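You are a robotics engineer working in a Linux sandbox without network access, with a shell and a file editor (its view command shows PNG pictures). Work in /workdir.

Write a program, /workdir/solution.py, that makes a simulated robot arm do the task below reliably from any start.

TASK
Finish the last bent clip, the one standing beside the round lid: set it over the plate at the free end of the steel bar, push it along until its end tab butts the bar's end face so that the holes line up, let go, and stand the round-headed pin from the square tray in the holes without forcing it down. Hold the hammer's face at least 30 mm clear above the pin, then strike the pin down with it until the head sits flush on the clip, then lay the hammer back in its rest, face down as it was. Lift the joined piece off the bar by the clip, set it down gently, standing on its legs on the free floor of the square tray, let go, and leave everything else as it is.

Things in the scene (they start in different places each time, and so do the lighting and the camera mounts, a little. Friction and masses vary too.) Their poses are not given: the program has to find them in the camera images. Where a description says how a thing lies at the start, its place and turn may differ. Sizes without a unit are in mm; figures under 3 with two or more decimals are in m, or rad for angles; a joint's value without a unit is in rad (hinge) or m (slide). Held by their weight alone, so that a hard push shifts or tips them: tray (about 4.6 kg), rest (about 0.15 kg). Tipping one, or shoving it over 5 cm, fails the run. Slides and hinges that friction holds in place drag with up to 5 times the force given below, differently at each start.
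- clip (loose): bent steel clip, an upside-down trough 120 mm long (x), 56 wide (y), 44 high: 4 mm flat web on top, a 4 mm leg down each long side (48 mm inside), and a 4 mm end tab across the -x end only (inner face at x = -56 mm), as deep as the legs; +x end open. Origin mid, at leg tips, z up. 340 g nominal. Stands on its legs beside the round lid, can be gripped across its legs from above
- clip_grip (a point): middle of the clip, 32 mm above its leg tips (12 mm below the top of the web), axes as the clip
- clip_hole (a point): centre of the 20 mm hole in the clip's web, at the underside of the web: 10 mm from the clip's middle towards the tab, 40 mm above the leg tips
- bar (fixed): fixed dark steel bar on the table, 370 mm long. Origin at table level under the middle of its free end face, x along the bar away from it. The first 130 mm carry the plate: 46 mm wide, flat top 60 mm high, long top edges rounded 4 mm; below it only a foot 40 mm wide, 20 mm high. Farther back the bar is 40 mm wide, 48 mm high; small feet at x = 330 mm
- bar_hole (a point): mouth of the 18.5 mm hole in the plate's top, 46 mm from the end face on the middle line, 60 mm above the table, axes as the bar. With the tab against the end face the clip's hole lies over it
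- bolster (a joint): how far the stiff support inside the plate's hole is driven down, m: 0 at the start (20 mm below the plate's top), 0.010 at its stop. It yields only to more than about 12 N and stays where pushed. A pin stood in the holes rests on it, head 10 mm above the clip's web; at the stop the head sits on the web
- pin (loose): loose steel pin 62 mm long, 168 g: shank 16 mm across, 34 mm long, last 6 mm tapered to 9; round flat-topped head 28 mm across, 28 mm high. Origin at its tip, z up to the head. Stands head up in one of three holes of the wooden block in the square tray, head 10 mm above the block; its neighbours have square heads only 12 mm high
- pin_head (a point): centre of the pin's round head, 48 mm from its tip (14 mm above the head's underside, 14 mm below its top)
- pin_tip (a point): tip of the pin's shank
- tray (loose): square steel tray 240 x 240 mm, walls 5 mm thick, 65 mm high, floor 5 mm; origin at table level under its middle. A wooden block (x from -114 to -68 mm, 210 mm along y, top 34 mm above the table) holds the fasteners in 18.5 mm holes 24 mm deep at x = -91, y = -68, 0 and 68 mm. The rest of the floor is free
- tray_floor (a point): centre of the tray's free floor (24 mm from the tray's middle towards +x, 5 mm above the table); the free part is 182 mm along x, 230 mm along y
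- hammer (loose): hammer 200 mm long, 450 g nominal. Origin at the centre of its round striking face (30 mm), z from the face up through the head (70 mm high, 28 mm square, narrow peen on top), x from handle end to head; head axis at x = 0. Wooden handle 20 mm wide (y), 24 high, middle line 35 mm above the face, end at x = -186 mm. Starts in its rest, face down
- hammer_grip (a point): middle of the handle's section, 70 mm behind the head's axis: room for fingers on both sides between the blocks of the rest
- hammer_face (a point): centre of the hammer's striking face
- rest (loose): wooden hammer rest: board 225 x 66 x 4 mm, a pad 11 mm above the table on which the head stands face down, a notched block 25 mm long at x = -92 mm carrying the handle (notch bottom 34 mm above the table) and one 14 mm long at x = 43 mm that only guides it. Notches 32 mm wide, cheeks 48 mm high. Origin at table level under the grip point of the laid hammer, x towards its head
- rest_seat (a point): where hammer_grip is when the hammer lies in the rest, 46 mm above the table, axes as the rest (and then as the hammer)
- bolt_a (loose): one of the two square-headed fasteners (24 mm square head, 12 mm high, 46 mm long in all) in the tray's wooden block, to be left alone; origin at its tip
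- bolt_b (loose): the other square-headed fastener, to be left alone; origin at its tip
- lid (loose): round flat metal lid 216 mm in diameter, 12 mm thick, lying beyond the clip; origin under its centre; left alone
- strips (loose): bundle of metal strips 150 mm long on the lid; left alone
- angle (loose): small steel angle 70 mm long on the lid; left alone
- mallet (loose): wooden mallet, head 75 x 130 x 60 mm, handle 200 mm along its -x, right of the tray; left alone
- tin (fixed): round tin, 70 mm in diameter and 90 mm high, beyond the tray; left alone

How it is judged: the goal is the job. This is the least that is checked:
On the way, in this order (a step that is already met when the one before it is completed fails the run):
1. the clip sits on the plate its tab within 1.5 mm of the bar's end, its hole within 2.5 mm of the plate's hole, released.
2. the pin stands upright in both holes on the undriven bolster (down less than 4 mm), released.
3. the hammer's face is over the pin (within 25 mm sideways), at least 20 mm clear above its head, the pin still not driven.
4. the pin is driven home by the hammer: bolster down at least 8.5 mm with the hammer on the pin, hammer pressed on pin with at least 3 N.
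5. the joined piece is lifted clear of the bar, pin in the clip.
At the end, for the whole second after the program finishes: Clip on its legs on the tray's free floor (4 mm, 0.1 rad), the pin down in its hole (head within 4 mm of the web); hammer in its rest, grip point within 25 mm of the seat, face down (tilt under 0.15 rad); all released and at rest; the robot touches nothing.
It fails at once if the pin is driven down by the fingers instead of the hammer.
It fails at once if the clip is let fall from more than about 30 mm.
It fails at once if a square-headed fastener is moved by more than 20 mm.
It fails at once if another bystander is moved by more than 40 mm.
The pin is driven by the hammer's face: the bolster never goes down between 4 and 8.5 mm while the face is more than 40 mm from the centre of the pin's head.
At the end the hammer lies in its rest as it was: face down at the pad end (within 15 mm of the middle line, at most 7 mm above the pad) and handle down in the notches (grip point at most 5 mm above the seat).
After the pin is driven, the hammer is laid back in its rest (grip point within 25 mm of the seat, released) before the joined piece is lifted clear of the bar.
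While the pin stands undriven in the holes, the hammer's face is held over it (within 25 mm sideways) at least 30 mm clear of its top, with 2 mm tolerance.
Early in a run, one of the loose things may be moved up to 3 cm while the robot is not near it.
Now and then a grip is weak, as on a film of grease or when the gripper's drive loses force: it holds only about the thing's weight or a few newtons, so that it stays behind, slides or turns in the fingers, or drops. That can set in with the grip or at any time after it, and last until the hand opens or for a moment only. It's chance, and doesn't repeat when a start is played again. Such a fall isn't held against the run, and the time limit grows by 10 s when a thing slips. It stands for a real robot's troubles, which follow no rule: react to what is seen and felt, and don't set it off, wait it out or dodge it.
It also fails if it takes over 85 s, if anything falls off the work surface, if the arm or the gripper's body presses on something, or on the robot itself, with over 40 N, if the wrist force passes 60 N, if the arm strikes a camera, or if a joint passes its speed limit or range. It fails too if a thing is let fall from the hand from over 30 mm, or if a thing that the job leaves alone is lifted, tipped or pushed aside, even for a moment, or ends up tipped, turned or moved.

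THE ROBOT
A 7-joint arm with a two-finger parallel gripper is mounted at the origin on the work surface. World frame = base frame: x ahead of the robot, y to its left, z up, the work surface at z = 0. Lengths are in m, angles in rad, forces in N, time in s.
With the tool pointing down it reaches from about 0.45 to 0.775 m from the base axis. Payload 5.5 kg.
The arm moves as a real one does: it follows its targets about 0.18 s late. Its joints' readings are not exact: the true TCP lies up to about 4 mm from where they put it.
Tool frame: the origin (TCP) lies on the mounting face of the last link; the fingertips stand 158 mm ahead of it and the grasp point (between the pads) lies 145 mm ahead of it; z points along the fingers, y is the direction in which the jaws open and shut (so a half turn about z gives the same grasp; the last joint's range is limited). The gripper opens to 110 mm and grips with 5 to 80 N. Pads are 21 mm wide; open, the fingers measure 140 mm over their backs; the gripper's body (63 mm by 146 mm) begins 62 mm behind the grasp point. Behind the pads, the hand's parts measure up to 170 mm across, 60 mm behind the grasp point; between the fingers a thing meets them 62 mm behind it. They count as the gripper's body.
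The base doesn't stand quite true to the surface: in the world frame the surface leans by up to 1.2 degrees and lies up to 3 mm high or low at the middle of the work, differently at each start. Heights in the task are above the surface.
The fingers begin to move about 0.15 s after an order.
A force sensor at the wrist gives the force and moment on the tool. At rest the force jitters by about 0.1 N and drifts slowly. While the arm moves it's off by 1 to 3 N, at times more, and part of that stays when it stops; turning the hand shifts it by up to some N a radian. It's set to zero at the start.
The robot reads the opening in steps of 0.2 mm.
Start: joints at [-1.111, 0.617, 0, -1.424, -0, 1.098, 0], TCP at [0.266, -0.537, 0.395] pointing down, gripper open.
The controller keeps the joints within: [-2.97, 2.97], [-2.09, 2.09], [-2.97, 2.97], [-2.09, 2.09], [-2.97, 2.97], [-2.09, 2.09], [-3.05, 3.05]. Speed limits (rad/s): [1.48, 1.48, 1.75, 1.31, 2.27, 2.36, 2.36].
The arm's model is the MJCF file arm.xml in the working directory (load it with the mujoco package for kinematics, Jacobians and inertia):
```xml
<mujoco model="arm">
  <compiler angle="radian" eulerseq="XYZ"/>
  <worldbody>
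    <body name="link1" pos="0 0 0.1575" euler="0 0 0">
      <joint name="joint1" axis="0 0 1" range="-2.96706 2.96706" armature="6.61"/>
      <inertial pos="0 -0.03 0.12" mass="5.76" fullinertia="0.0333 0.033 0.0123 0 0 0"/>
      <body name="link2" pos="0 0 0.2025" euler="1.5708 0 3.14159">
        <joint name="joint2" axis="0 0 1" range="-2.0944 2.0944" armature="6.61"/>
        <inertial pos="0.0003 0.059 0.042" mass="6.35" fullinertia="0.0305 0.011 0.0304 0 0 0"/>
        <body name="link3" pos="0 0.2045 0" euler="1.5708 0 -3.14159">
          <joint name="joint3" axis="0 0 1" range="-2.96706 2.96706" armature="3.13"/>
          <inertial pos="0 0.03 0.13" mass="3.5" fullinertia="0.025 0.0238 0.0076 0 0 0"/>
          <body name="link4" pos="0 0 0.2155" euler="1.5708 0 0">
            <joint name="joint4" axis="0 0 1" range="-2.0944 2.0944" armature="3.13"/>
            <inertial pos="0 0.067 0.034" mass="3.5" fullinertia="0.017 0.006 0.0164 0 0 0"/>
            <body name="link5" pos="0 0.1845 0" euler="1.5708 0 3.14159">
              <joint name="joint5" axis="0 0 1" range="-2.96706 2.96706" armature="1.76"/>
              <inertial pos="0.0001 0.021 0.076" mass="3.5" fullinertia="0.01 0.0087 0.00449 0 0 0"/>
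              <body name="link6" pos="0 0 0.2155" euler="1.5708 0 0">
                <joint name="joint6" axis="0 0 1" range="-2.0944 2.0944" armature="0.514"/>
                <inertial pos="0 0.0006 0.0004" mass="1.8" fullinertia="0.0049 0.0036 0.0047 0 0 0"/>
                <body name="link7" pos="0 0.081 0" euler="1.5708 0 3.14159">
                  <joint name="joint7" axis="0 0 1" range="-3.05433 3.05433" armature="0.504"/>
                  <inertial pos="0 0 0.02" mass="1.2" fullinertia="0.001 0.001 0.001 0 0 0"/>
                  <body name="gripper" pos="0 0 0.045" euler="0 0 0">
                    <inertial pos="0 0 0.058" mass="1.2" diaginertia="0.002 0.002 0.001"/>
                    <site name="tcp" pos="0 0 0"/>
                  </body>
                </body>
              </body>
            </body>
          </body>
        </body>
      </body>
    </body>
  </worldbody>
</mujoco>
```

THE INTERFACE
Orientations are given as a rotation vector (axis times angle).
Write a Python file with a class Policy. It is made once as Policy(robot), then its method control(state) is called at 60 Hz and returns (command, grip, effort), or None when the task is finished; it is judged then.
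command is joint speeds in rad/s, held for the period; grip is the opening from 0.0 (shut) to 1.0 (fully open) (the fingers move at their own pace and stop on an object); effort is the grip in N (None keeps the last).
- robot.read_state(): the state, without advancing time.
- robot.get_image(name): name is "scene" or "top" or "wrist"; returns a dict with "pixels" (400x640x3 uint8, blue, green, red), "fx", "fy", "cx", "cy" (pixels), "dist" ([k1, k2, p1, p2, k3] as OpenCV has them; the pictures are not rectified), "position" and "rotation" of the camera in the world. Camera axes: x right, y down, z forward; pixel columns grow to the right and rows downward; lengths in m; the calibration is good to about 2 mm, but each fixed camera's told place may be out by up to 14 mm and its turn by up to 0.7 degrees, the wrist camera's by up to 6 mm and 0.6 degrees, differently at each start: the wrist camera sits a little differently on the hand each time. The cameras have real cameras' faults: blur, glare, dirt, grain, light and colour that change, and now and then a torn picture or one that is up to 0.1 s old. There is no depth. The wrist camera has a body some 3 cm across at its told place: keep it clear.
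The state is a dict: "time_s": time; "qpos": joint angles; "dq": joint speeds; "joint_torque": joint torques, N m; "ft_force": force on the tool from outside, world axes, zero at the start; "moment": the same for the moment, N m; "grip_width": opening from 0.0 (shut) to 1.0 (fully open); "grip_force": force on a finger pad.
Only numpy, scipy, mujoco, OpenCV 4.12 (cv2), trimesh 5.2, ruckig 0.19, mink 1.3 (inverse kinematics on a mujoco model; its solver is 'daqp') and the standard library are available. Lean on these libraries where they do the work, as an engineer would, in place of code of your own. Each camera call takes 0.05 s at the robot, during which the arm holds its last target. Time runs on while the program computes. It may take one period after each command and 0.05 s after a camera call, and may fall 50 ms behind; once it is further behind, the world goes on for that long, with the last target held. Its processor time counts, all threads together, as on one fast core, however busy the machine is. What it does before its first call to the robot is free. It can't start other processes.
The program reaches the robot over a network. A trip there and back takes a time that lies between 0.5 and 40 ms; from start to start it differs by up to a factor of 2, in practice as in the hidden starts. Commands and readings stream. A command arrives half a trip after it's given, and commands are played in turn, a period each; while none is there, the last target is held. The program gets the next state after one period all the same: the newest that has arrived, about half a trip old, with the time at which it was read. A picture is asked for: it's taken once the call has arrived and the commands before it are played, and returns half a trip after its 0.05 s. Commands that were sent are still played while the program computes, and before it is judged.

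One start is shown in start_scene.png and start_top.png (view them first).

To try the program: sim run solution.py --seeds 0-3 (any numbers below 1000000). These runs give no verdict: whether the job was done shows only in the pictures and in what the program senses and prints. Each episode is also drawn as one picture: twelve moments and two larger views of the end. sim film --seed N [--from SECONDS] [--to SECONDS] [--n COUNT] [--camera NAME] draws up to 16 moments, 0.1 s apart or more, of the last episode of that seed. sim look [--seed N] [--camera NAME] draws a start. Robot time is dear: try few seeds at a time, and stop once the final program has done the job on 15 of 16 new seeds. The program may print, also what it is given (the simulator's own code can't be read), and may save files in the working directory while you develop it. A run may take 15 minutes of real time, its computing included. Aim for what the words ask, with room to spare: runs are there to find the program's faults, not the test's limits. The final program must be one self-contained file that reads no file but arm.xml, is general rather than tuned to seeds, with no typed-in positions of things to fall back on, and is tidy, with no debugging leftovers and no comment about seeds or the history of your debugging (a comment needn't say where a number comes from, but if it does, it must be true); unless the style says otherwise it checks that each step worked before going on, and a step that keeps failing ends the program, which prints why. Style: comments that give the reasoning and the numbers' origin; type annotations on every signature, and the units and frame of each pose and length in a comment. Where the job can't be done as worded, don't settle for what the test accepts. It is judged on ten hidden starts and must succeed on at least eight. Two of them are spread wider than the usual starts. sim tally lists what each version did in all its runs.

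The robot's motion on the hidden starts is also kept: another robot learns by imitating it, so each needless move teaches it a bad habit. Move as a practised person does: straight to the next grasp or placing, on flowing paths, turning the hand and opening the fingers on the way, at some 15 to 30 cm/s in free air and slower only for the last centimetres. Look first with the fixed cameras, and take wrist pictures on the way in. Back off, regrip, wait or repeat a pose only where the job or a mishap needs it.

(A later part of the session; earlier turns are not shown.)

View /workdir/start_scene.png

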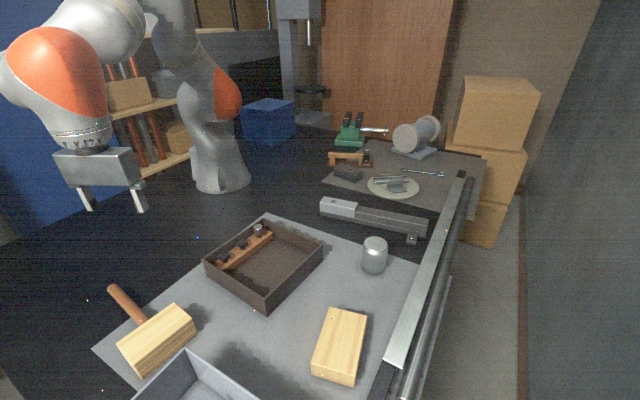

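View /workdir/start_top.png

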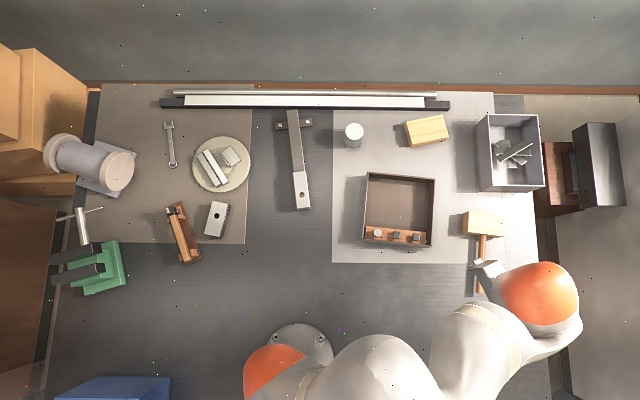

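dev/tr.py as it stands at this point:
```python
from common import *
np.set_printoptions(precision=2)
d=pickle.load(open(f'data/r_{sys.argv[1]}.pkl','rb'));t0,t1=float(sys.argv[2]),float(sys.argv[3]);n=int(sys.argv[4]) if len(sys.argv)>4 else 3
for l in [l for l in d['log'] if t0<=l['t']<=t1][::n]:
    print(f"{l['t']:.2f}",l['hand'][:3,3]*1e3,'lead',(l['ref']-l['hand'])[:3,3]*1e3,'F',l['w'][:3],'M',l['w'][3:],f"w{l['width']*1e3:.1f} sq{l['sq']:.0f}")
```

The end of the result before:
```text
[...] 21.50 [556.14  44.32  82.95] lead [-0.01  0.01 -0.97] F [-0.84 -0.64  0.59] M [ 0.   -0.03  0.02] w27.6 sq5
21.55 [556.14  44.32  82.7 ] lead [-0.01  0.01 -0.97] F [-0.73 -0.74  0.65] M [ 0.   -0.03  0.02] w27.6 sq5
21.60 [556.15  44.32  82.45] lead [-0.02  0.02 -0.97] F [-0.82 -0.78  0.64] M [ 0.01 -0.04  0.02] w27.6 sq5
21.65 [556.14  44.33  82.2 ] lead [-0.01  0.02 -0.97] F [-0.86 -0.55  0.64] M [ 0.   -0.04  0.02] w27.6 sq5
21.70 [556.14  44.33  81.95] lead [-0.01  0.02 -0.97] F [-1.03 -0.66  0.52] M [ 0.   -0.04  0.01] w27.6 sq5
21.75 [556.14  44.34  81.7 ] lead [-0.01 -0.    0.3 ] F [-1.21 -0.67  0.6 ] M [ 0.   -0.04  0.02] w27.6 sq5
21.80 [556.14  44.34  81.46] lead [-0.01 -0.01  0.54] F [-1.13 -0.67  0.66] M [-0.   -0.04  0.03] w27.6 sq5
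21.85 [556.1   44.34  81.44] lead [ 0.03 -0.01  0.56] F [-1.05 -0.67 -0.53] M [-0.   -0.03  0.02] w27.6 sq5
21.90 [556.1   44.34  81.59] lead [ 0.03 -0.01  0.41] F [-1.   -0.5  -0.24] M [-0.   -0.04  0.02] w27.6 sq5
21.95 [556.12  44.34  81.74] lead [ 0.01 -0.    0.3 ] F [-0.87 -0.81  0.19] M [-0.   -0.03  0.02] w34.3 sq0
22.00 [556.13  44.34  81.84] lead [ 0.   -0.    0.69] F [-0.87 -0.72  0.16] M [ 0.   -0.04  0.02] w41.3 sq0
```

```bash
cd /workdir && sed -n 270,450p src/f_body.py; sed -n 1,35p src/g_job.py
```

```bash
cd /workdir && python dev/tr.py 20 17 20.3 4; cat dev/common.py; sim tally | tail -30
```

```text
        self.firm_at = 0.0  # s, when a squeeze against a weak grip may end
        self.weak = False  # the pads press less than ordered

    def wait(self, seconds: float) -> Steps:
        for _ in range(round(seconds / DT)):
            yield

    def check_grip(self) -> None:
        """Once a period: is the thing still there, and do the pads press as ordered?"""
        if not self.held:
            return
        if self.width < self.grip.width - 0.005:
            raise Mishap(f"the {self.held} has slipped out of the fingers")
        self.efforts.append(self.effort)
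        # An order shows within 0.1 s, and a sound grip reads true to 1 %.
        if self.squeeze < 0.93 * min(self.efforts[-8:]) and len(self.efforts) > 4:
            if not self.weak:
                self.say(f"the grip on the {self.held} is weak ({self.squeeze:.0f} N): squeezing harder")
            self.weak, self.slid, self.effort, self.firm_at = True, True, 80.0, self.time + 0.3
        elif self.weak and self.time > self.firm_at:
            self.weak, self.slid, self.effort = False, True, self.grip.effort

    def rise(self, clear: float, check: Callable[[], None] | None = None) -> Steps:
        """Go straight up, and return, still rising, when the way sideways is free.

        clear: the grasp point's height above the table for that, m.
        check: looks at the step just done, once the hand is 12 mm up; raises if it is wrong.
        """
        arm, start = self.arm, self.hand[2, 3]
        arm.plan.aim(arm.plan.position)
        if check or self.height(arm.reference) < clear:
            arm.lift.aim([max(arm.lift.position[0] - self.height(arm.reference) + clear + 0.03, start + 0.04)])
        while check or self.height(arm.reference) < clear:
            yield
            self.check_grip()
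            if check and self.held and self.weak:
                raise Mishap(f"the grip is too weak to lift the {self.held}")
            if check and self.hand[2, 3] > start + 0.012:
                check, _ = None, check()

    def travel(self, goal: Callable[[], Array], route: Route, look: Callable[[], bool] | None,
               handover: float = 0.0, passing: Sequence[str] = ()) -> Steps:
        """Rise, cross and come down in one flowing move, looking on the way in.

        goal: gives the hand's pose (world frame) by the newest estimate.
        look: takes a picture, and tells whether the goal was seen in it; None if it is known.
        handover: if given, return at the gate, still sinking at this speed (m/s).
        passing: things to take a picture of as the hand passes over them.
        """
        arm, looks, passing = self.arm, list(route.looks) if look else [], list(passing)
        sighted, tries, yaw = not look, 0, None
        sinking = np.linalg.norm((goal() - self.hand)[:2, 3]) < 0.008  # already over it, after a mishap
        for _ in range(round(10 / DT)):
            was_weak = self.weak
            self.check_grip()
            if was_weak and not self.weak and look:
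                sighted = look() or sighted
            target = goal()
            place = arm.coordinates(target, yaw)
            yaw, height = place[2], arm.lift.position[0]
            table = height - self.height(arm.reference)  # world z of the surface below the hand
            arm.plan.aim(place[:5])
            to_go, above = arm.plan.time_left(), height - place[5] - route.gate  # s, m
            sinking = sinking or to_go < max(height - table - route.safe, 0) / SINK + 0.15
            unsure = not sighted or bool(looks) or (self.slid and not self.weak)
            if not sinking:
                arm.lift.aim([max(table + route.top, place[5] + route.gate, height)])
            elif unsure or (above > -0.003 and to_go > max(above, 0) / SINK + 0.03):
                arm.lift.aim([place[5] + route.gate], SINK)
            else:
                # Easing off with the way left, the hand meets the last centimetres slowly.
                left = above if handover else height - place[5]
                arm.lift.aim(place[5:], min(SINK, (handover or 0.05) + 3 * abs(left)))
                there = abs(left) < MM and to_go < DT and np.linalg.norm((self.hand - target)[:3, 3]) < 0.003
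                if left < 0.004 if handover else there:
                    return
            if sinking and np.linalg.norm(self.forces[-1]) > 25:
                raise Mishap("something is in the way")
            way = (np.linalg.norm((self.hand - target)[:2, 3])
                   + (self.hand[2, 3] if sinking else table + route.top) - place[5])
            waiting = sinking and unsure and abs(above) < 0.003 and to_go < DT
            if looks and (way < looks[0] or sinking and above < 0.02 and to_go < 0.1) or waiting:
                looks, tries = looks[1:], tries + waiting
                sighted = look() or sighted
                if tries > 3:
                    raise Mishap("the wrist camera does not find what it looks for")
                if waiting and not sighted:  # glare and blur pass
                    yield from self.wait(0.15)
            elif passing and arm.coordinates(self.hand)[1] > arm.coordinates(self.scene.world(passing[0]))[1]:
                self.look(**{passing.pop(0): WIDE})
            yield
        raise Mishap("the hand does not get to its goal")

    def feel(self, direction: Array, expected: float, speed: float, force: float, margin: float,
             back: float = 0.0, relax: bool = False) -> Steps:
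        """Move along a direction (world frame), giving way sideways, until something pushes back.

        expected: m from the reference to where contact should come; it goes 8 mm past that.
        speed: m/s at most, down to TOUCH from `margin` m before. force: N that count as contact.
        back: m to draw back on contact, which takes the load off at once.
        relax: loosen the grip just before contact; any earlier, a greasy thing would fall far.
        Returns by how many m the hand stopped short of the expected place.
        """
        start = self.arm.reference[:3, 3]
        while True:
            self.check_grip()
            load = self.load()
            against = -load @ direction
            left = expected - (self.arm.reference[:3, 3] - start) @ direction
            near = left < margin + 0.003
            if relax and near and not self.weak:
                self.effort = self.grip.gentle
            # Farther out, a chamfer may rub; only a real stop ends the move there.
            if against > (force if near else max(force, 10.0)) or left < -0.008:
                stop, lag = self.arm.reference, (self.arm.reference - self.hand)[:3, 3] @ direction
                stop[:3, 3] -= direction * (lag + back)
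                self.arm.halt(stop)
                return left + lag
            # 2 N of the side force may be the sensor's; 0.2 mm/s per N is stable on steel.
            side = load + against * direction
            excess = max(np.linalg.norm(side) - 2.0, 0)
            pace = np.clip(TOUCH + 4 * (left - margin), TOUCH, max(speed / (1 + (excess / 3) ** 2), TOUCH))
            self.arm.glide(direction * pace + 0.0002 * excess * unit(side))
            yield

    def lower(self, goal: Callable[[], Array], force: float, speed: float = 0.05) -> Steps:
        """Lower the held thing to a hand pose (world frame) until it is borne; raises if it jams.

        Speed in m/s and force in N, as for feel.
        """
        self.tare()
        up = self.scene.table[:3, 2]
        margin = 0.005 if self.shaken or self.slid else 0.0005
        short = yield from self.feel(-up, (self.arm.reference - goal())[:3, 3] @ up, speed, force, margin,
                                     back=0.0003, relax=True)
        self.say(f"DBG {self.held} short {short / MM:.1f}")
        if short > 0.007:  # a jam, unless the thing has slid down in the fingers
            self.slid = True
            self.look()
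            short = (self.hand - goal())[:3, 3] @ up
        if short > 0.010:
            raise Jam(f"the {self.held} stops {short / MM:.0f} mm above its seat")

    def grasp(self, name: str, grip: Grip) -> Steps:
        self.opening, self.effort = 0.0, grip.effort
        for _ in range(round(0.8 / DT)):
            yield
            if self.squeeze > 0.9 * grip.effort:
                break
        if abs(self.width - grip.width) > 0.003:
            raise Mishap(f"the fingers closed to {self.width / MM:.0f} mm, which is not the {name}")
        if self.squeeze < 0.9 * grip.effort:
            raise Mishap(f"the grip on the {name} is weak ({self.squeeze:.0f} N)")
        scene = self.scene
        self.source = scene.things[name]  # where it lay
        scene.place(name, self.source.shape, centred(inverse(self.hand) @ scene.world(name)), True, GRIPPED)
        self.held, self.grip, self.efforts = name, grip, []
        self.weak = self.slid = self.shaken = False

    def lift(self, clear: float) -> Steps:
        """Lift the gripped thing to `clear` (as for rise), and see that it comes along."""
        def check() -> None:
            gripped = self.scene.things[self.held]
            self.look()
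            if self.scene.things[self.held] is not gripped:
                raise Mishap(f"the {self.held} stays behind")
        yield from self.rise(clear, check)

    def release(self, height: float) -> Steps:
        """Let go of a thing whose origin is now `height` m above the table.

        Returns as soon as the pads are off it.
        """
        name, self.held, self.slid, self.opening = self.held, None, False, self.grip.opening
        where = inverse(self.scene.table) @ self.scene.world(name, self.hand)
        self.scene.place(name, self.scene.things[name].shape, upright(where, height))
        for _ in range(round(1.0 / DT)):
            yield
            if self.width > self.grip.width + 0.002:
                return


# ---------------------------------------------------------------------------- the job

@dataclass(frozen=True)
class Errand:
    """One thing to be carried to a seat."""
    name: str
    grip: Grip
    holder: str
    seat: Array  # the thing's pose in the holder's frame
    slack: float  # m sideways by which it may be seen off the seat
    lyings: tuple[Array, ...]  # how it can be gripped again after a fall; as for search_below


# The openings leave 8 to 15 mm on each side; the pin's keeps the fingers' backs off the tray's
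# wall, 47 mm from it. The pads' friction was measured at about 1.2, so these efforts hold eight
# times the weight, yet let the thing slide before a jam can bring 60 N to the wrist. Only the
# hammer gets all there is, against turning under the blow.
SEAT_CLIP = Errand("clip", Grip(width=0.056, opening=0.073, effort=14, gentle=9),
                   "bar", CLIP_ON_BAR, 0.0025, (np.eye(4),))
STAND_PIN = Errand("pin", Grip(width=0.028, opening=0.045, effort=10, gentle=5),
                   "bar", PIN_ON_BOLSTER, 0.005, (from_twist([-0.048, 0, 0.014, 0, np.pi / 2, 0]),))
# On the table the hammer stands on its face's rim and its handle's end, 0.13 rad head up.
LAY_HAMMER = Errand("hammer", Grip(width=0.020, opening=0.050, effort=80, gentle=20),
                    "rest", HAMMER_IN_REST, 0.012, (from_twist([0.07, 0, 0.002, 0, -0.13, 0]),
                    from_twist([0.07, 0.035, 0.014, np.pi / 2, 0, 0]), from_twist([0.07, -0.035, 0.014, -np.pi / 2, 0, 0])))
DELIVER = Errand("clip", Grip(width=0.056, opening=0.073, effort=17, gentle=10),
                 "tray", CLIP_IN_TRAY, 0.025, (np.eye(4),))
HAND_ON_CLIP = pose(z=0.029)  # clip frame: about level with its centre of mass
HAND_ON_PIN = pose(z=0.046)  # pin frame: the pads cover the head, the tips 9 mm above the block
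HAND_ON_HAMMER = pose(-0.056, 0, 0.035)  # hammer frame: near the head, 11 mm from the guide block
POISE = 0.045  # m from the hammer's face to the pin before the blow; the task asks for 30 mm
SWUNG = 0.2  # rad that the hammer may turn in the fingers before it has to be gripped anew
```

```text
17.00 [540.81 -13.1  135.88] lead [  0.04   1.18 -12.89] F [-0.34 -0.54 -0.49] M [ 0.01  0.01 -0.02] w27.6 sq10
17.07 [540.89 -12.48 132.41] lead [ -0.03   0.56 -13.97] F [ 0.56 -1.05 -1.31] M [-0.01  0.01 -0.02] w27.6 sq10
17.13 [540.89 -12.19 127.81] lead [ -0.     0.28 -12.13] F [ 0.32 -0.75 -1.83] M [-0.01  0.01 -0.01] w27.6 sq10
17.20 [540.83 -12.06 123.27] lead [  0.08   0.16 -10.26] F [-0.29 -0.96 -1.94] M [-0.02  0.02 -0.02] w27.6 sq10
17.27 [540.82 -11.97 119.45] lead [ 0.12  0.09 -9.1 ] F [ 0.29 -1.96 -2.24] M [-0.02  0.02 -0.02] w27.6 sq10
17.33 [540.85 -11.94 116.18] lead [ 0.13  0.07 -8.51] F [ 0.1  -1.95 -1.81] M [-0.02  0.02 -0.02] w27.6 sq10
17.40 [540.88 -11.91 113.22] lead [ 0.14  0.06 -8.21] F [ 0.34 -1.25 -1.81] M [-0.02  0.01 -0.03] w27.6 sq10
17.47 [540.92 -11.88 110.42] lead [ 0.13  0.05 -8.07] F [ 0.05 -1.65 -2.13] M [-0.02  0.02 -0.01] w27.6 sq10
17.53 [540.95 -11.87 107.68] lead [ 0.13  0.04 -8.  ] F [ 0.19 -0.4  -0.83] M [-0.02  0.02 -0.02] w27.6 sq10
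17.60 [540.98 -11.86 104.98] lead [ 0.13  0.05 -7.97] F [-0.27 -0.43 -1.77] M [-0.02  0.01 -0.02] w27.6 sq10
17.67 [541.02 -11.84 102.3 ] lead [ 0.12  0.04 -7.94] F [-0.09 -1.18 -1.42] M [-0.02  0.02 -0.02] w27.6 sq10
17.73 [541.03 -11.81  99.63] lead [ 0.14  0.03 -7.46] F [-0.7  -0.79 -1.41] M [ 0.07  0.14 -0.01] w27.6 sq10
17.80 [541.02 -11.78  96.99] lead [ 0.17  0.01 -6.45] F [-0.39 -0.42 -1.63] M [ 0.08  0.15 -0.02] w27.6 sq10
17.87 [541.03 -11.77  94.59] lead [ 0.17 -0.   -5.28] F [-0.43 -1.05 -1.56] M [ 0.08  0.15 -0.01] w27.6 sq10
17.93 [541.06 -11.76  92.55] lead [ 0.15 -0.01 -4.17] F [-0.17 -1.   -1.87] M [ 0.07  0.12 -0.02] w27.8 sq5
18.00 [541.07 -11.75  90.91] lead [ 0.15 -0.02 -3.21] F [-0.14 -1.46 -1.8 ] M [ 0.07  0.13 -0.02] w27.8 sq5
18.07 [541.08 -11.74  89.62] lead [ 0.14 -0.02 -2.44] F [-0.06 -1.04 -1.53] M [ 0.07  0.12 -0.03] w27.8 sq5
18.13 [541.14 -11.75  88.66] lead [ 0.09 -0.01 -1.86] F [ 0.15 -1.22  1.01] M [-0.02  0.03 -0.02] w27.8 sq5
18.20 [541.21 -11.76  87.95] lead [ 0.02  0.01 -1.48] F [ 0.24 -1.42  0.88] M [-0.03  0.03 -0.02] w27.8 sq5
18.27 [541.23 -11.76  87.38] lead [ 0.01  0.01 -1.25] F [-0.08 -1.76  0.59] M [-0.03  0.03 -0.03] w27.6 sq5
18.33 [541.23 -11.76  86.92] lead [ 0.01  0.01 -1.13] F [ 0.09 -1.41  0.5 ] M [-0.02  0.03 -0.02] w27.6 sq5
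18.40 [541.24 -11.76  86.52] lead [ 0.01  0.01 -1.06] F [-0.   -1.33 -0.02] M [-0.02  0.02 -0.01] w27.4 sq5
18.47 [541.26 -11.76  86.17] lead [-0.01  0.01 -1.04] F [ 0.25 -1.46  0.8 ] M [-0.03  0.02 -0.02] w27.4 sq5
18.53 [541.26 -11.75  85.82] lead [-0.01  0.   -1.03] F [ 0.17 -1.37  0.67] M [-0.02  0.02 -0.03] w27.4 sq5
18.60 [541.26 -11.76  85.49] lead [-0.01  0.01 -1.02] F [ 0.23 -1.53  0.68] M [-0.02  0.02 -0.02] w27.4 sq5
18.67 [541.27 -11.75  85.15] lead [-0.01  0.01 -1.02] F [ 0.24 -1.54  0.83] M [-0.03  0.02 -0.02] w27.4 sq5
18.73 [541.27 -11.75  84.82] lead [-0.01  0.   -1.02] F [ 0.   -1.6   0.62] M [-0.02  0.02 -0.02] w27.4 sq5
18.80 [541.28 -11.74  84.48] lead [-0.01  0.   -1.01] F [ 0.03 -1.35  0.42] M [-0.02  0.02 -0.02] w27.4 sq5
18.87 [541.29 -11.75  84.14] lead [-0.01  0.01 -1.01] F [ 0.05 -1.43  0.45] M [-0.02  0.01 -0.02] w27.4 sq5
18.93 [541.29 -11.74  83.81] lead [-0.01  0.01 -1.02] F [ 0.13 -1.35  0.6 ] M [-0.02  0.02 -0.01] w27.4 sq5
19.00 [541.29 -11.74  83.48] lead [-0.01  0.01 -1.02] F [ 0.17 -1.15  0.67] M [-0.02  0.01 -0.01] w27.4 sq5
19.07 [541.3  -11.74  83.15] lead [-0.01  0.01 -1.02] F [ 0.33 -1.35  0.59] M [-0.02  0.02 -0.02] w27.4 sq5
19.13 [541.3  -11.74  82.81] lead [-0.01  0.01 -1.01] F [ 0.26 -1.42  0.55] M [-0.02  0.02 -0.02] w27.4 sq5
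19.20 [541.3  -11.74  82.48] lead [-0.01  0.01 -1.01] F [ 0.32 -1.14  0.52] M [-0.01  0.02 -0.02] w27.4 sq5
19.27 [541.31 -11.73  82.15] lead [-0.01  0.   -1.02] F [ 0.34 -1.25  0.4 ] M [-0.02  0.01 -0.02] w27.4 sq5
19.33 [541.31 -11.73  81.81] lead [-0.    0.   -1.01] F [ 0.36 -1.33  0.69] M [-0.01  0.01 -0.02] w27.4 sq5
19.40 [541.32 -11.73  81.48] lead [-0.01  0.   -1.02] F [ 0.25 -1.35  0.71] M [-0.02  0.02 -0.02] w27.4 sq5
19.47 [541.31 -11.73  81.14] lead [-0.01  0.   -1.01] F [ 0.33 -1.44  0.69] M [-0.02  0.02 -0.02] w27.4 sq5
19.53 [541.32 -11.72  80.81] lead [-0.01 -0.   -1.02] F [ 0.51 -1.57  0.38] M [-0.01  0.02 -0.02] w27.4 sq5
19.60 [541.33 -11.72  80.48] lead [-0.01  0.   -1.02] F [ 0.28 -1.48  0.44] M [-0.02  0.02 -0.02] w27.4 sq5
19.67 [541.33 -11.72  80.14] lead [-0.01  0.   -1.01] F [-0.12 -1.52  0.76] M [-0.01  0.01 -0.02] w27.4 sq5
19.73 [541.34 -11.72  79.81] lead [-0.01  0.   -1.02] F [ 0.39 -1.5   0.8 ] M [-0.    0.01 -0.02] w27.4 sq5
19.80 [541.34 -11.71  79.48] lead [-0.01 -0.   -1.02] F [ 0.04 -1.4   0.52] M [-0.01  0.01 -0.02] w27.4 sq5
19.87 [541.34 -11.72  79.15] lead [-0.03  0.    0.38] F [-0.1  -1.36  0.75] M [-0.01  0.02 -0.02] w27.4 sq5
19.93 [541.33 -11.71  78.9 ] lead [-0.01 -0.01  0.63] F [ 0.08 -1.4   0.34] M [-0.01  0.02 -0.02] w27.4 sq5
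20.00 [541.29 -11.71  79.06] lead [ 0.03 -0.01  0.47] F [ 0.09 -1.34 -0.47] M [-0.01  0.02 -0.02] w27.4 sq5
20.07 [541.32 -11.72  79.28] lead [0.   0.   0.28] F [ 0.15 -1.42  0.13] M [-0.02  0.02 -0.02] w36.0 sq0
20.13 [541.32 -11.72  79.4 ] lead [-0.01  0.    1.06] F [ 0.28 -1.46  0.15] M [-0.02  0.01 -0.02] w42.7 sq0
20.20 [541.31 -11.72  79.54] lead [ 0.   -0.    4.29] F [ 0.21 -1.49 -0.06] M [-0.02  0.01 -0.02] w44.5 sq0
20.27 [541.28 -11.72  80.18] lead [ 0.04  0.   10.51] F [ 0.27 -1.13 -0.89] M [-0.02  0.02 -0.02] w44.8 sq0
import sys,pickle,cv2,numpy as np,time,glob,types
np.set_printoptions(precision=4,suppress=True,linewidth=170)
src=''.join(open(f).read() for f in sorted(glob.glob('/workdir/src/*.py')))
open('/workdir/solution.py','w').write(src)
sys.path.insert(0,'/workdir')
from solution import *
cv2.setNumThreads(1)
def draw(img,pic,shape,where,col=(0,255,0),s=1):
    p,t=pic.visible(shape,where)
    for u,v in pic.project(apply(where,p)): cv2.circle(img,(int(round(((u+.5)*s-.5)*16)),int(round(((v+.5)*s-.5)*16))),16,col,-1,cv2.LINE_AA,4)
def sheet(ims,n,path):
    ims=list(ims)
    while len(ims)%n: ims.append(ims[0]*0)
    cv2.imwrite(path,np.vstack([np.hstack(ims[i:i+n]) for i in range(0,len(ims),n)]))
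_m=mujoco.MjModel.from_xml_path('/workdir/arm.xml');_D=mujoco.MjData(_m)
def fkh(q):
    _D.qpos[:]=q;mujoco.mj_kinematics(_m,_D);T=np.eye(4);T[:3,3]=_D.site_xpos[0];T[:3,:3]=_D.site_xmat[0].reshape(3,3);return T@HAND_IN_TOOL
def fit_hand(pic,M,sh):
    g=inverse(M);best=None
    for z in np.arange(-.006,.0061,.002):
        sc,T=pic.search(sh,g,pose(z=z),grid(.008,.0007),np.zeros(1),slack=0,most=200)
        if best is None or sc.max()>best[0]: best=sc.max(),T[sc.argmax()]
    return best[0],pic.fit(sh,g@best[1],[.003]*3+[.006]*3)
def strength(pic,T,a,b,vis=True):
    a=np.array(a)*MM;b=np.array(b)*MM
    P=apply(T,a+np.linspace(.1,.9,25)[:,None]*(b-a));px=pic.project(P)
    ok=(px>3).all(1)&(px<[636,396]).all(1)
    if vis: ok&=pic.in_sight(P)
    if ok.sum()<5: return np.nan
    t=unit(px[-1]-px[0]);n=np.array([-t[1],t[0]]);px=px[ok]
    f=lambda p:cv2.remap(pic.smooth,p[None].astype(np.float32),None,cv2.INTER_LINEAR)[0]
    return np.sqrt(np.linalg.norm((f(px+.7*n)-f(px-.7*n)).mean(0)))
def scan(name,views,fn,vals,vis=True):
    s=np.array([np.nanmean([strength(p,T,*ab,vis=vis) for p,T in views for ab in fn(v)]) for v in vals])
    pk=[(round(float(vals[i]),2),round(float(s[i]),1)) for i in range(1,len(s)-1) if s[i]>s[i-1] and s[i]>=s[i+1]]
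    print(name,sorted(pk,key=lambda x:-x[1])[:3],'base',round(float(np.nanmedian(s)),1))
version 1, dev/cap0.py: 12 runs, on seeds 0-11; peak wrist force 0 N, highest fall 0 mm, largest shift of a thing to be left alone 0 mm
version 2, dev/survey.py: 2 runs, on seeds 0-1; peak wrist force 4 N, highest fall 0 mm, largest shift of a thing to be left alone 0 mm
version 3, dev/dbg.py: 1 runs, on seeds 1; peak wrist force 33 N, highest fall 1 mm, largest shift of a thing to be left alone 0 mm
version 4, dev/dbg.py: 4 runs, on seeds 2-5; peak wrist force 42 N, highest fall 1 mm, largest shift of a thing to be left alone 0 mm
version 5, dev/dbg.py: 4 runs, on seeds 6-9; peak wrist force 0 N, highest fall 0 mm, largest shift of a thing to be left alone 0 mm
version 6, dev/dbg.py: 4 runs, on seeds 6-9; peak wrist force 32 N, highest fall 1 mm, largest shift of a thing to be left alone 0 mm
version 7, dev/dbg.py: 8 runs, on seeds 9-16; peak wrist force 28 N, highest fall 8 mm, largest shift of a thing to be left alone 0 mm
version 8, dev/dbg.py: 8 runs, on seeds 17-24; peak wrist force 31 N, highest fall 1 mm, largest shift of a thing to be left alone 0 mm
The program as it stands hasn't run.
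```

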